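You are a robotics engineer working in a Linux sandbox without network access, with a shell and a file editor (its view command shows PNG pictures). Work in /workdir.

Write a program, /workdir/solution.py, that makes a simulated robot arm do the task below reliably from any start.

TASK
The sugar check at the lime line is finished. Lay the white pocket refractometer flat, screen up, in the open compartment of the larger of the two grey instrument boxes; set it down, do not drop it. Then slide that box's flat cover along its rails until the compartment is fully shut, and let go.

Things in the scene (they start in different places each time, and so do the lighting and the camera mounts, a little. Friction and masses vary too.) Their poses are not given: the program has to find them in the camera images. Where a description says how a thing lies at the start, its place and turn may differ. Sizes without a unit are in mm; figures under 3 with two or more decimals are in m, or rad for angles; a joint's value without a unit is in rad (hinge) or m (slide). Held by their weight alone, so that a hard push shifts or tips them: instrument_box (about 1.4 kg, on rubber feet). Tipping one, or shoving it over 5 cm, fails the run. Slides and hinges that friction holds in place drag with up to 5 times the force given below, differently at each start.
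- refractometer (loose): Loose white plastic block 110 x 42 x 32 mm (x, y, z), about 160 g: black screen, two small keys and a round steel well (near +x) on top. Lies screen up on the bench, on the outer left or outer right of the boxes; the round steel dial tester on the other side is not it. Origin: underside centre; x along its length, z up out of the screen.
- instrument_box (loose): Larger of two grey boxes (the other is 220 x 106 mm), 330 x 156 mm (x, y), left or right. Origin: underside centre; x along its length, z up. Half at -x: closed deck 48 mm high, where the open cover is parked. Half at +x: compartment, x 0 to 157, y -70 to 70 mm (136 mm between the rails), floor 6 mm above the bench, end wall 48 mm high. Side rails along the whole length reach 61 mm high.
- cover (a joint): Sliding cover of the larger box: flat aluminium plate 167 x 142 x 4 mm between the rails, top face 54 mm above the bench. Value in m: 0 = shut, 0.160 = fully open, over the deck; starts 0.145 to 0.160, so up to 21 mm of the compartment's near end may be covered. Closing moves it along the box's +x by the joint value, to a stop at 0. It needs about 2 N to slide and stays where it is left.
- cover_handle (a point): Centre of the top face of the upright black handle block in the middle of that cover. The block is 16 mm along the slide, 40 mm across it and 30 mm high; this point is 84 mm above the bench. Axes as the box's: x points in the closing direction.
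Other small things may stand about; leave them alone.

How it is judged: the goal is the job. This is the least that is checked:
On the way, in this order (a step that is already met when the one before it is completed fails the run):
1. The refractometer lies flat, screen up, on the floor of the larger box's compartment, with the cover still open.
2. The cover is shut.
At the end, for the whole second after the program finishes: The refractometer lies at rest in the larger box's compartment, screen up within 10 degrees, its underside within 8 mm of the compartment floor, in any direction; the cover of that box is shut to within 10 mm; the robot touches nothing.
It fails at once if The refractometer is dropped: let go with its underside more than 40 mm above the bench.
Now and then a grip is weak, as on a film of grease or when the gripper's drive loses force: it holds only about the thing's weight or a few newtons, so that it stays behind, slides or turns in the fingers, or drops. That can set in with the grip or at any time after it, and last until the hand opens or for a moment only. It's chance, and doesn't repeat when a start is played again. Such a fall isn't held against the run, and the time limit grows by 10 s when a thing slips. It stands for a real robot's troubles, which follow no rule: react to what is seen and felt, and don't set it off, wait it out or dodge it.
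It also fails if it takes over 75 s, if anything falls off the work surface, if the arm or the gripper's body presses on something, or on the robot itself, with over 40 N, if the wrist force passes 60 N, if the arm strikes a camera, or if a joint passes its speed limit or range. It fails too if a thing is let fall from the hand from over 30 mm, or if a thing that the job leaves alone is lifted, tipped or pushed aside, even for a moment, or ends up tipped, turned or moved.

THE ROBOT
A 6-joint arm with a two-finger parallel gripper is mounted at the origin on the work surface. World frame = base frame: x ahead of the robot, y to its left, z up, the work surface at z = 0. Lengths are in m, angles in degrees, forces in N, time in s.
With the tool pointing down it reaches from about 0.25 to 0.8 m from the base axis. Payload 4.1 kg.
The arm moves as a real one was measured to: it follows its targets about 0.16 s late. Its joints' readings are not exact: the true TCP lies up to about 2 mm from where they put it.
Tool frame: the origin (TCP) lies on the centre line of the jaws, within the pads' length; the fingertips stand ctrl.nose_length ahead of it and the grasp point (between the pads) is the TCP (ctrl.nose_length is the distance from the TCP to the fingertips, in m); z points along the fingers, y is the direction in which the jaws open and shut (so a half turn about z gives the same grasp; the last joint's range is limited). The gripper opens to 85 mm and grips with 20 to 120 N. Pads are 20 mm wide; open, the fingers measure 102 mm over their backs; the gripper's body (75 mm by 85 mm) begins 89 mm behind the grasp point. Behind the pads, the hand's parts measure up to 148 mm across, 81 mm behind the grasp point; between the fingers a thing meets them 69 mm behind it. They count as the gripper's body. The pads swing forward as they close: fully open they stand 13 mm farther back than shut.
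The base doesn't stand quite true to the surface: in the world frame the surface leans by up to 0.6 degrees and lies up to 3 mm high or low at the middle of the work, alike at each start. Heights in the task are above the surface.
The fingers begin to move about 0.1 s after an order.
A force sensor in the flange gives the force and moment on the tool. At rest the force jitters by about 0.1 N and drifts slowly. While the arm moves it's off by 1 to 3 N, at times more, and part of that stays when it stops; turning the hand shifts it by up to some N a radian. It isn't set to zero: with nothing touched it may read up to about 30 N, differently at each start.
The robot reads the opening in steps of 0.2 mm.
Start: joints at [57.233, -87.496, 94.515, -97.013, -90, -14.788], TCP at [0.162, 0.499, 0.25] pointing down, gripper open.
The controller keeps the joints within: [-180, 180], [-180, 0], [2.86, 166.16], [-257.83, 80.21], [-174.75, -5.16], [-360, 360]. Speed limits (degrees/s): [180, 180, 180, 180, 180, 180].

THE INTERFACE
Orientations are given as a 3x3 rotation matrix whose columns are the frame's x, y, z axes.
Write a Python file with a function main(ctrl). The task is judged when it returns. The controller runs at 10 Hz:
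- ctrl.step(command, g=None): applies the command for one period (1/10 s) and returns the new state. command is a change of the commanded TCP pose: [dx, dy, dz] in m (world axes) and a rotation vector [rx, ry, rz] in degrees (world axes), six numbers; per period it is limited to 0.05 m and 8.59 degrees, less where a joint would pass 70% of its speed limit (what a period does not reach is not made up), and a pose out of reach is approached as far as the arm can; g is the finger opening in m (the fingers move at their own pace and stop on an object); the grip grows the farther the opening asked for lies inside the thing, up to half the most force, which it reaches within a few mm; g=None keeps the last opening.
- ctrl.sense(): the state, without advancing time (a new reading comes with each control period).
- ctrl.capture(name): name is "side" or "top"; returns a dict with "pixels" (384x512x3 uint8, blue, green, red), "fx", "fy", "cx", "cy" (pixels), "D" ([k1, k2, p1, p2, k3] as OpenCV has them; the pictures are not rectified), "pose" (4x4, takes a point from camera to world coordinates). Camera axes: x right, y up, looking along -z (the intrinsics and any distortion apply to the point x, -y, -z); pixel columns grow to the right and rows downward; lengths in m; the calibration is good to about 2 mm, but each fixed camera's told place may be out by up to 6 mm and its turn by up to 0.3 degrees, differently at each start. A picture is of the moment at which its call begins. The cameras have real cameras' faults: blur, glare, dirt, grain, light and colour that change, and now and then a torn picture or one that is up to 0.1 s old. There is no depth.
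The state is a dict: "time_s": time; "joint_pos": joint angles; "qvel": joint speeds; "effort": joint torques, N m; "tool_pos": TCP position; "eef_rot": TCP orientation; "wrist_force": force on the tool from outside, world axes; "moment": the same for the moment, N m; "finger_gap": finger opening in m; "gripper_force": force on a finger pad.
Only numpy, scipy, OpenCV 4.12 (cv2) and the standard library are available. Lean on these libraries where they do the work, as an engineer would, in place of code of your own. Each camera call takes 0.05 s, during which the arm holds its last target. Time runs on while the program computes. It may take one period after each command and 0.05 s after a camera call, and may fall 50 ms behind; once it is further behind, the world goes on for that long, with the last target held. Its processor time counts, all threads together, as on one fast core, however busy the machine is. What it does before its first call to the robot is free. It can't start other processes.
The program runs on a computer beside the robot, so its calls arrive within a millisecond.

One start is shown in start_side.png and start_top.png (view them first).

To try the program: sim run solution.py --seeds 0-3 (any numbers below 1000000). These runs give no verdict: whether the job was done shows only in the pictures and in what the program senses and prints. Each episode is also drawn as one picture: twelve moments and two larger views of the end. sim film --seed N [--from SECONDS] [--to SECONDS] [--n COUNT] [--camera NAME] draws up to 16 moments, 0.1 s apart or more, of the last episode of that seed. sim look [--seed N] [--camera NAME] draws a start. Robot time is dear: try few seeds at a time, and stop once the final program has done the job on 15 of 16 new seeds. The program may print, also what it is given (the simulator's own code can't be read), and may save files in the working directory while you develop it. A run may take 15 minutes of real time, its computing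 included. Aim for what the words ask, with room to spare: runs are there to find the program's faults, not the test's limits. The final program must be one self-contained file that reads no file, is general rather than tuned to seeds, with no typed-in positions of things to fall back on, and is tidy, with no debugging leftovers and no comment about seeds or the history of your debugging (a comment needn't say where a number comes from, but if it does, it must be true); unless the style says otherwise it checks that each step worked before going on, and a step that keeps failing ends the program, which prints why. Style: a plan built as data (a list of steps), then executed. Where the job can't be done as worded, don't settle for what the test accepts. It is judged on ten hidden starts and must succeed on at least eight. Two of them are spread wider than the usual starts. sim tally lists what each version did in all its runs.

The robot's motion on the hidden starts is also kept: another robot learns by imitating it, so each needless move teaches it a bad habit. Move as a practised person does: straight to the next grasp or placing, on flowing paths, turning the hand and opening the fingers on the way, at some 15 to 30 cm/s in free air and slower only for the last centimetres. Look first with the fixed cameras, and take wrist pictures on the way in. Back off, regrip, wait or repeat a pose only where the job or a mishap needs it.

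View /workdir/start_side.png

View /workdir/start_top.png

```bash
cd /workdir; ls -la; sim --help; nproc; python3 -c "import cv2,scipy,numpy;print(cv2.__version__,scipy.__version__,numpy.__version__)"
```

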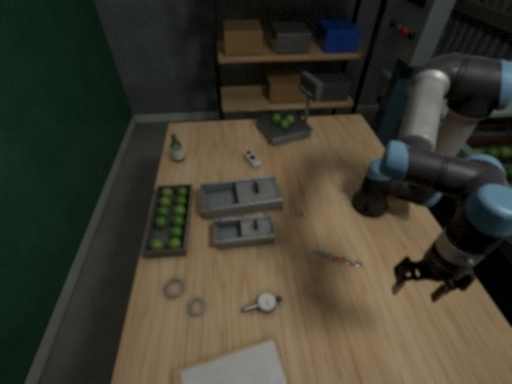

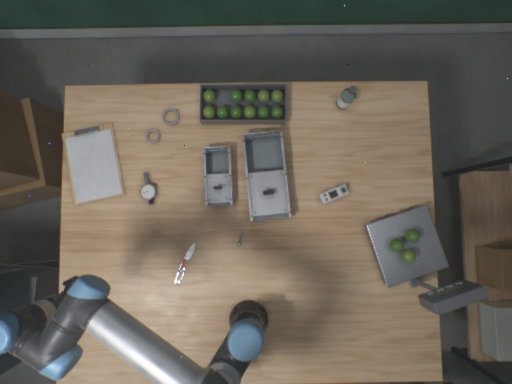

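```text
total 468
drwxr-xr-x  3 agent agent   4096 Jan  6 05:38 .
drwxr-xr-x 23 root  root    4096 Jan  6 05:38 ..
drwxr-xr-x  2 agent agent   4096 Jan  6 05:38 pics
-rw-r--r--  1 agent agent 243153 Jan  1  1970 start_side.png
-rw-r--r--  1 agent agent 218228 Jan  1  1970 start_top.png
usage: sim [-h] {run,look,film,tally} ...

positional arguments:
  {run,look,film,tally}

options:
  -h, --help            show this help message and exit
4
4.12.0 1.16.1 2.3.5
```

```bash
cd /workdir; ls pics; sim run --help; sim look --help; sim film --help; sim tally; python3 -c "
import cv2
a=cv2.imread('start_top.png');b=cv2.imread('start_side.png')
cv2.imwrite('/tmp/a.png',np:=cv2.vconcat([cv2.resize(a[110:240,180:380],None,fx=6,fy=6,interpolation=cv2.INTER_CUBIC),cv2.resize(b[140:260,150:350],None,fx=6,fy=6,interpolation=cv2.INTER_CUBIC)]))"
```

View /tmp/a.png

```text
usage: sim run [-h] [--seeds SEEDS] [--film] program

positional arguments:
  program

options:
  -h, --help     show this help message and exit
  --seeds SEEDS
  --film
usage: sim look [-h] [--seed SEED] [--camera CAMERA]

options:
  -h, --help       show this help message and exit
  --seed SEED
  --camera CAMERA
usage: sim film [-h] [--seed SEED] [--from START] [--to STOP] [--n N]
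                [--camera CAMERA]

options:
  -h, --help       show this help message and exit
  --seed SEED
  --from START
  --to STOP
  --n N
  --camera CAMERA
no runs yet
```

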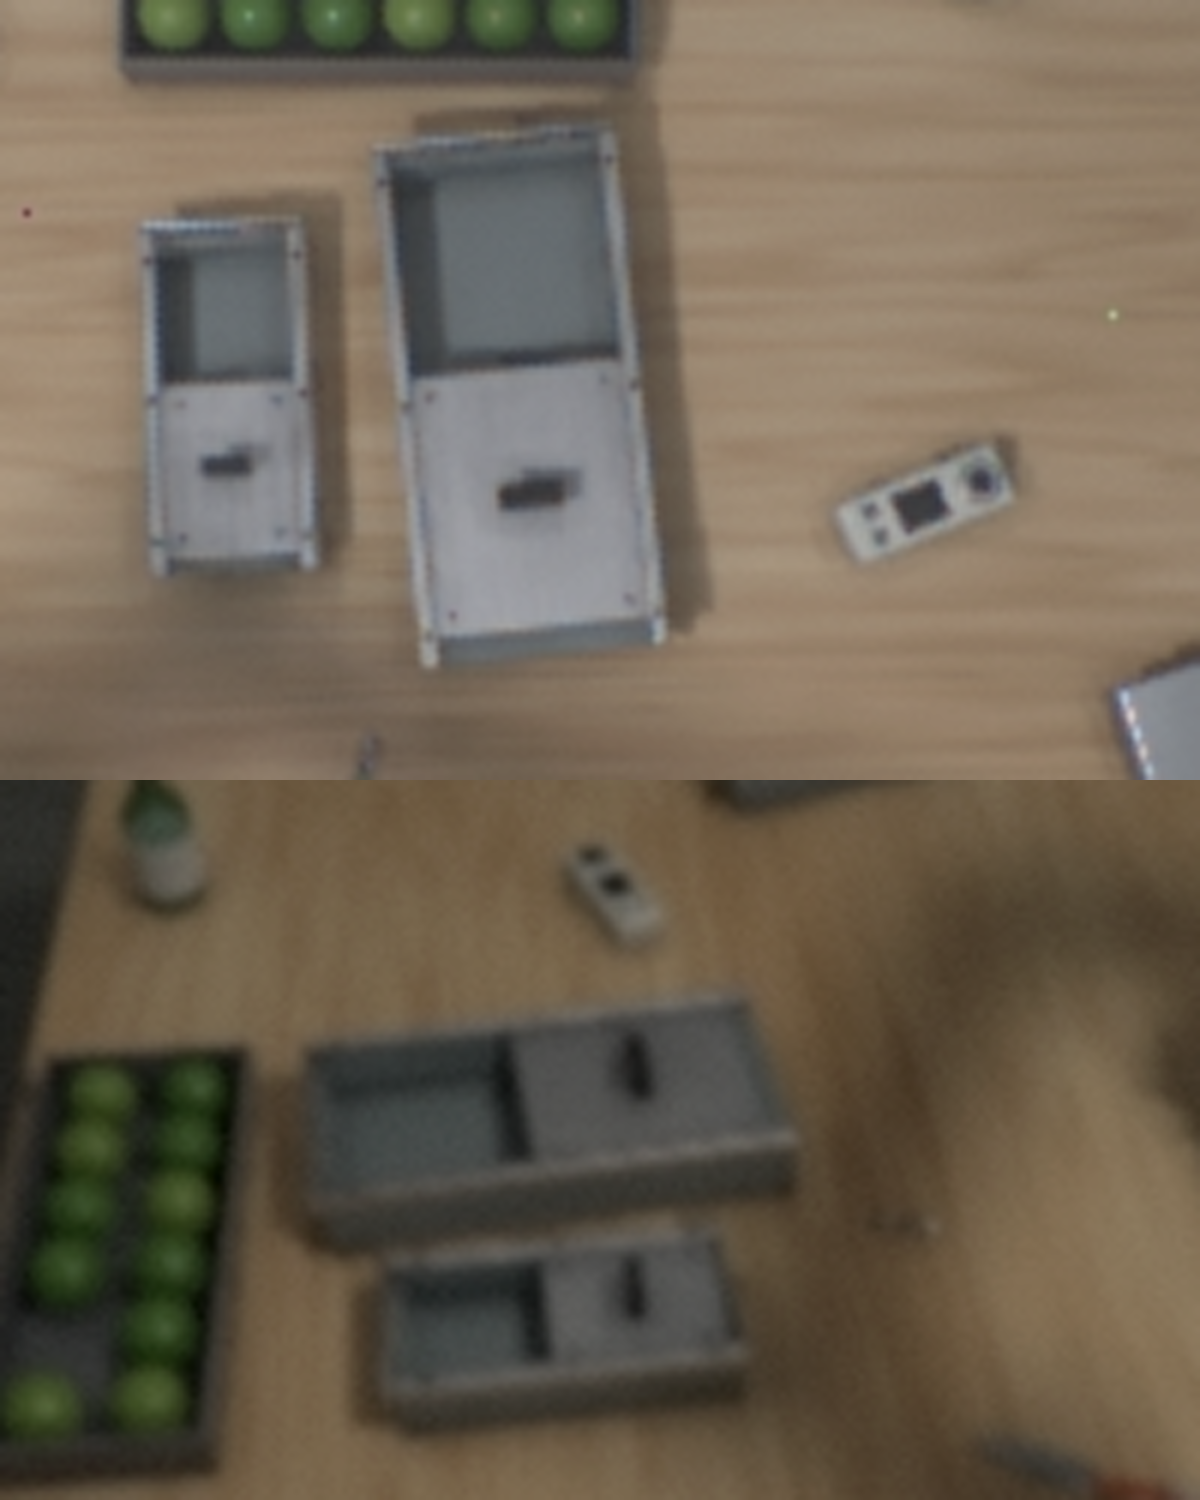

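```bash
cd /workdir; mkdir -p data; cat > cap.py <<'E'
import numpy as np, pickle, time
def main(ctrl):
    s=ctrl.sense(); print(s, ctrl.nose_length, [a for a in dir(ctrl) if a[0]!='_'])
    d={n:[ctrl.capture(n) for i in range(3)] for n in ('top','side')}
    for n in d: print({k:v for k,v in d[n][0].items() if k!='pixels'})
    pickle.dump(d,open('data/c%d.pkl'%int(time.time()*1000),'wb'))
E
time sim run cap.py --seeds 0-1; ls data pics; sim look --seed 2; sim look --seed 2 --camera top
```

```text
seed 0: ran (1.6 s)
  peaks (forces smoothed over 0.04 s; joint_speed as a share of its limit): {'wrist_N': 0.03, 'joint_speed': 0.0}
  printed:
    {'time_s': 0.0, 'joint_pos': array([ 57.23092069, -87.49753081,  94.51809727, -97.01252632,
           -90.00021046, -14.79193681]), 'qvel': array([ 0.02048098, -0.0134985 , -0.04514122, -0.02243617, -0.03703615,
           -0.01069438]), 'effort': array([-1.37007052e-01, -2.47051582e+01, -2.29885610e+01, -2.53798959e+00,
           -1.05851819e-02,  4.87519777e-03]), 'tool_pos': array([0.16205406, 0.49932798, 0.25014223]), 'eef_rot': array([[ 3.08637551e-01,  9.51179718e-01, -7.28638627e-05],
           [ 9.51179711e-01, -3.08637558e-01, -1.19983162e-04],
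           [-1.36614075e-04, -3.22753185e-05, -9.99999990e-01]]), 'wrist_force': array([  8.01566301,  15.48641759, -25.94487184]), 'moment': array([ 0.39076697, -0.48093427, -0.16579775]), 'gripper_force': 0.0, 'finger_gap': 0.085478} 0.019 ['MotionError', 'capture', 'nose_length', 'sense', 'step']
    {'fx': 313.576, 'fy': 313.208, 'cx': 259.348, 'cy': 194.332, 'D': array([-5.293e-02,  5.821e-02,  7.000e-05,  2.400e-04, -1.911e-02]), 'pose': array([[ 1.10897507e-02,  9.96243209e-01, -8.58864664e-02,
             3.96811712e-01],
           [-9.99936456e-01,  1.12226891e-02,  1.06514815e-03,
            -5.33201021e-02],
           [ 2.02502372e-03,  8.58691966e-02,  9.96304361e-01,
             1.23185982e+00],
           [ 0.00000000e+00,  0.00000000e+00,  0.00000000e+00,
             1.00000000e+00]])}
    {'fx': 277.58933333333334, 'fy': 277.58933333333334, 'cx': 257.548, 'cy': 188.236, 'D': array([0., 0., 0., 0., 0.]), 'pose': array([[-0.99647981, -0.05780128,  0.06072065,  0.56846356],
           [ 0.08379767, -0.70781402,  0.70141091,  0.75620442],
           [ 0.00243648,  0.70403006,  0.71016599,  0.90219221],
           [ 0.        ,  0.        ,  0.        ,  1.        ]])}
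seed 1: ran (1.6 s)
  peaks (forces smoothed over 0.04 s; joint_speed as a share of its limit): {'wrist_N': 0.03, 'joint_speed': 0.0}
  printed:
    {'time_s': 0.0, 'joint_pos': array([ 57.23298334, -87.49546816,  94.51534707, -97.01458897,
           -89.99952291, -14.78712396]), 'qvel': array([-0.01001266,  0.00799738, -0.03863746, -0.00591893,  0.04781812,
            0.02778159]), 'effort': array([-1.34360850e-01, -2.47211598e+01, -2.29825214e+01, -2.53617739e+00,
            2.89927548e-03,  1.13576694e-02]), 'tool_pos': array([0.16204926, 0.49936072, 0.25015102]), 'eef_rot': array([[ 3.08683211e-01,  9.51164903e-01, -5.69713199e-05],
           [ 9.51164900e-01, -3.08683214e-01, -7.31289358e-05],
           [-8.71437673e-05, -3.16154451e-05, -9.99999996e-01]]), 'wrist_force': array([  2.32837256, -14.70639152,  -6.68869108]), 'moment': array([-0.16218067,  0.05444497, -0.1684766 ]), 'gripper_force': 0.0, 'finger_gap': 0.085478} 0.019 ['MotionError', 'capture', 'nose_length', 'sense', 'step']
    {'fx': 313.576, 'fy': 313.208, 'cx': 259.348, 'cy': 194.332, 'D': array([-5.293e-02,  5.821e-02,  7.000e-05,  2.400e-04, -1.911e-02]), 'pose': array([[ 0.01442125,  0.99591401, -0.08914765,  0.39608236],
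           [-0.99950414,  0.01685404,  0.02659724, -0.03269331],
           [ 0.02799107,  0.08871988,  0.99566324,  1.2136949 ],
           [ 0.        ,  0.        ,  0.        ,  1.        ]])}
    {'fx': 277.58933333333334, 'fy': 277.58933333333334, 'cx': 257.548, 'cy': 188.236, 'D': array([0., 0., 0., 0., 0.]), 'pose': array([[-0.99223268, -0.08539927,  0.09045038,  0.58492109],
           [ 0.12435873, -0.6987179 ,  0.70450564,  0.75362782],
           [ 0.00303503,  0.71028181,  0.70391088,  0.89794097],
           [ 0.        ,  0.        ,  0.        ,  1.        ]])}
2 run
data:
c1799213920743.pkl
c1799213920901.pkl

pics:
picture: /workdir/pics/look_1.png
picture: /workdir/pics/look_2.png

real	0m4.666s
user	0m0.023s
sys	0m0.007s
```

```bash
cd /workdir; rm pics/look*; for s in $(seq 100 123); do for c in top side; do p=$(sim look --seed $s --camera $c | awk '{print $2}'); cp $p data/look_${s}_$c.png; done; done; python3 -c "
import cv2
print(cv2.imread('data/look_100_top.png').shape)
r=[cv2.hconcat([cv2.imread('data/look_%d_top.png'%(100+4*i+j))[50:330,40:470] for j in range(4)]) for i in range(6)]
cv2.imwrite('/tmp/a.png',cv2.vconcat(r))"
```

View /tmp/a.png

```text
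(384, 512, 3)
```

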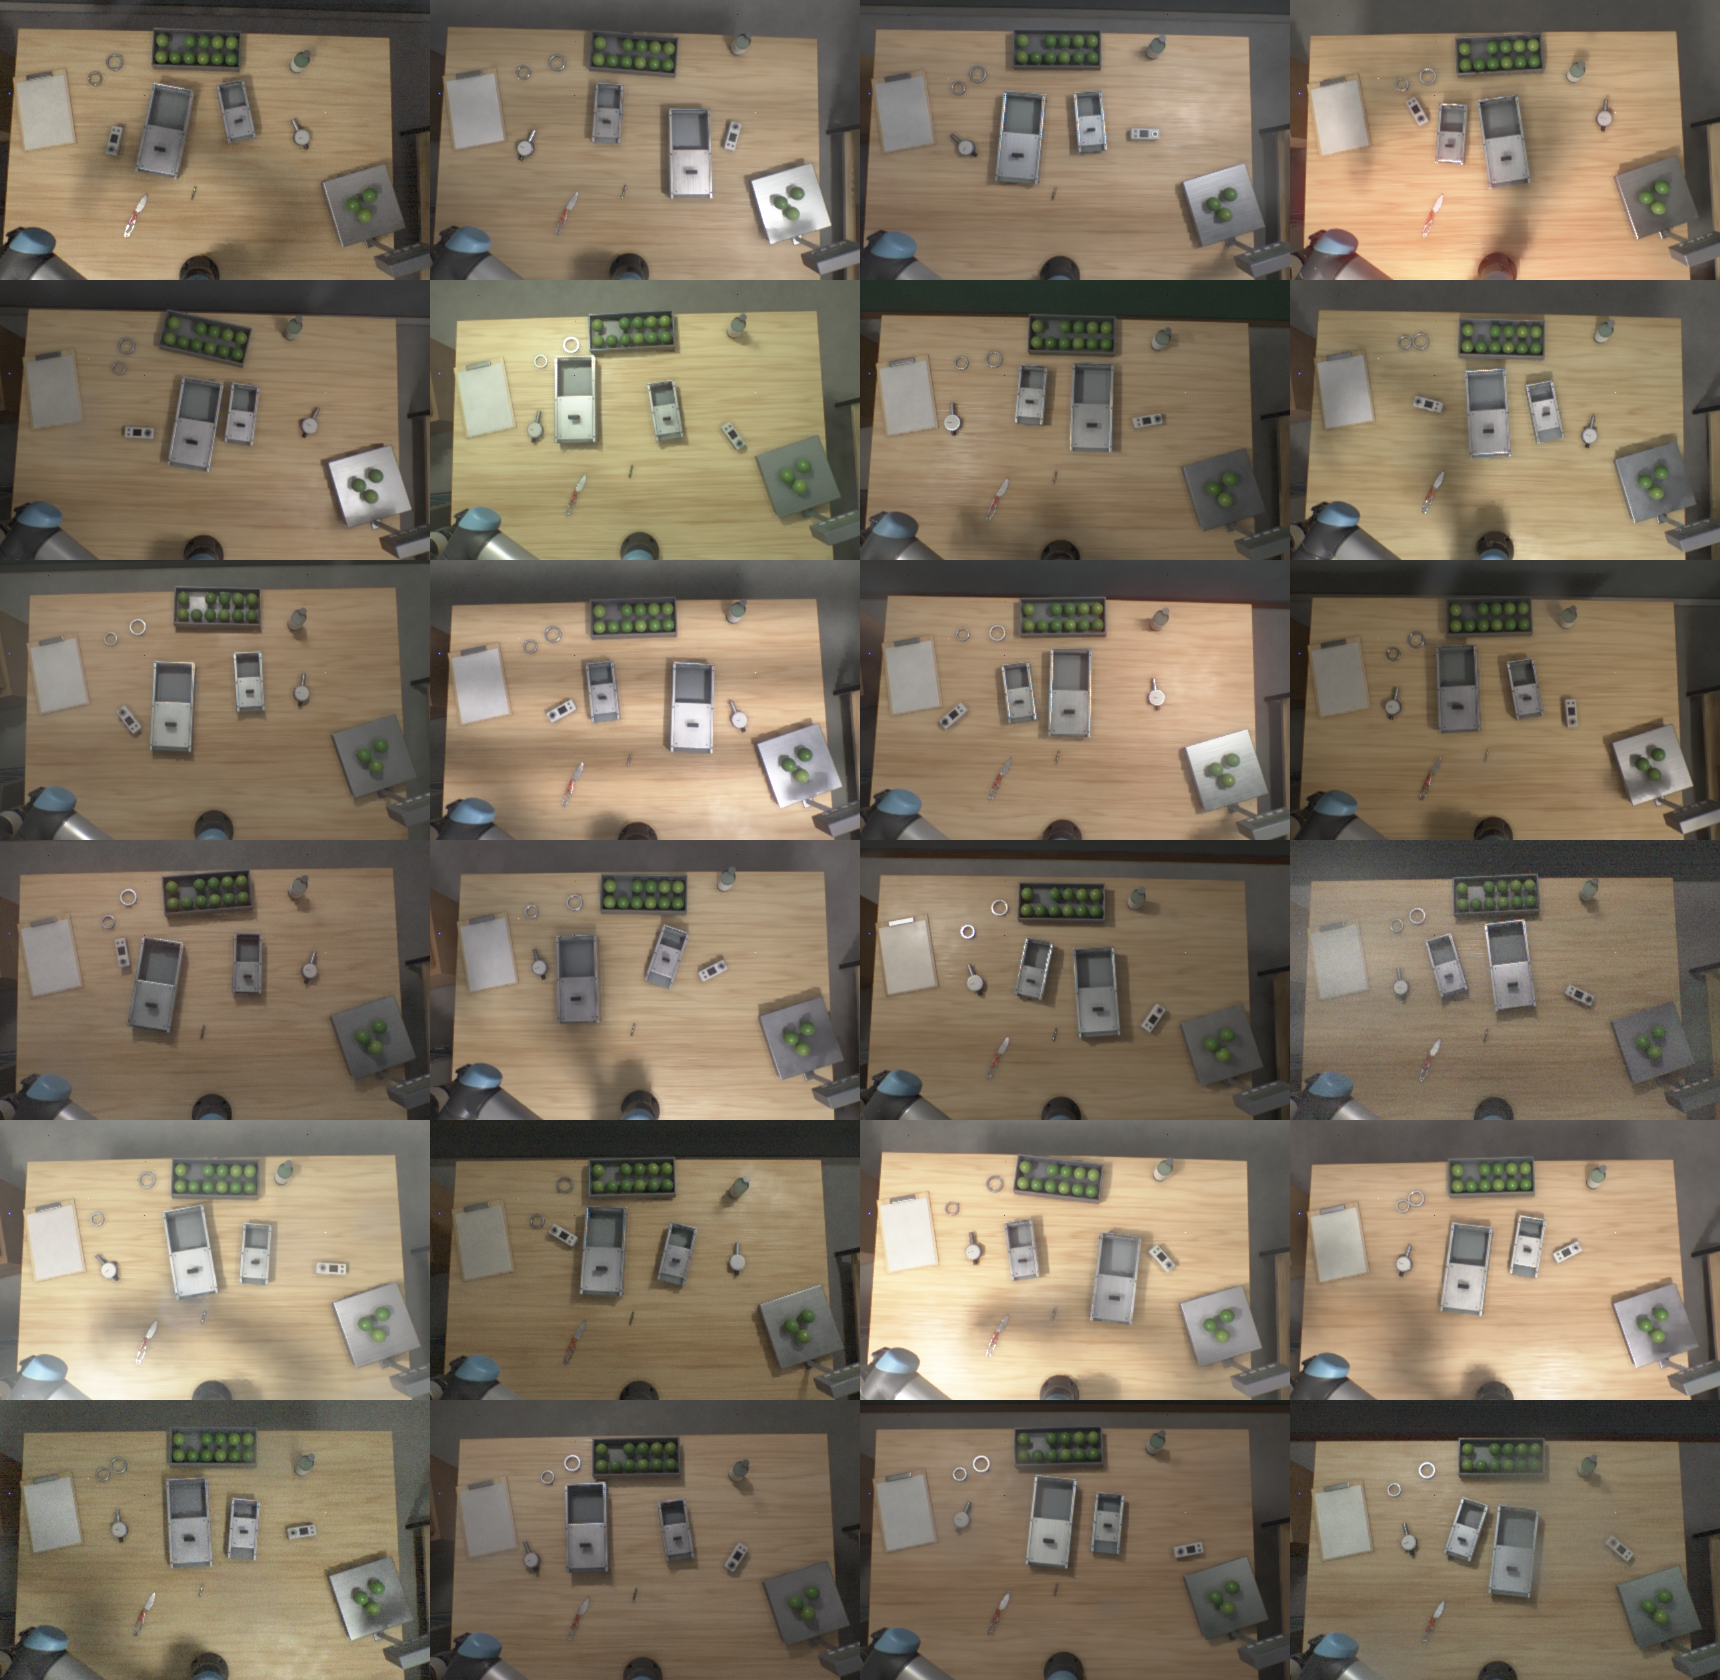

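```bash
cd /workdir; cat > cap.py <<'E'
import numpy as np, pickle, time
def main(ctrl):
    d={n:[ctrl.capture(n) for i in range(2)] for n in ('top','side')}
    pickle.dump(d,open('data/c%d.pkl'%int(time.time()*1000),'wb'))
E
sim run cap.py --seeds 100-107 >/dev/null; cat > v.py <<'E'
import cv2,numpy as np,pickle,glob
def proj(c,P):
    T=np.linalg.inv(c['pose']);q=(P@T[:3,:3].T+T[:3,3])*[1,-1,-1]
    K=np.array([[c['fx'],0,c['cx']],[0,c['fy'],c['cy']],[0,0,1]])
    return cv2.projectPoints(q.reshape(-1,3),np.zeros(3),np.zeros(3),K,c['D'])[0].reshape(P.shape[:-1]+(2,))
rows=[]
for f in sorted(glob.glob('data/c*.pkl'))[:4]:
    d=pickle.load(open(f,'rb'));r=[]
    for n in d:
        x,y=np.meshgrid(np.arange(.75,.3,-.001),np.arange(.45,-.45,-.001),indexing='ij')
        m=proj(d[n][0],np.dstack([x,y,x*0+.04])).astype('f4')
        r.append(cv2.remap(np.mean([c['pixels'] for c in d[n]],0).astype('u1'),m,None,cv2.INTER_CUBIC))
    rows.append(cv2.hconcat(r))
cv2.imwrite('/tmp/a.png',cv2.vconcat(rows))
E
python3 v.py; python3 -c "
import cv2
r=[cv2.hconcat([cv2.imread('data/look_%d_side.png'%(100+4*i+j))[100:350,100:480] for j in range(4)]) for i in range(6)]
cv2.imwrite('/tmp/b.png',cv2.vconcat(r))"
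```

View /tmp/a.png

View /tmp/b.png

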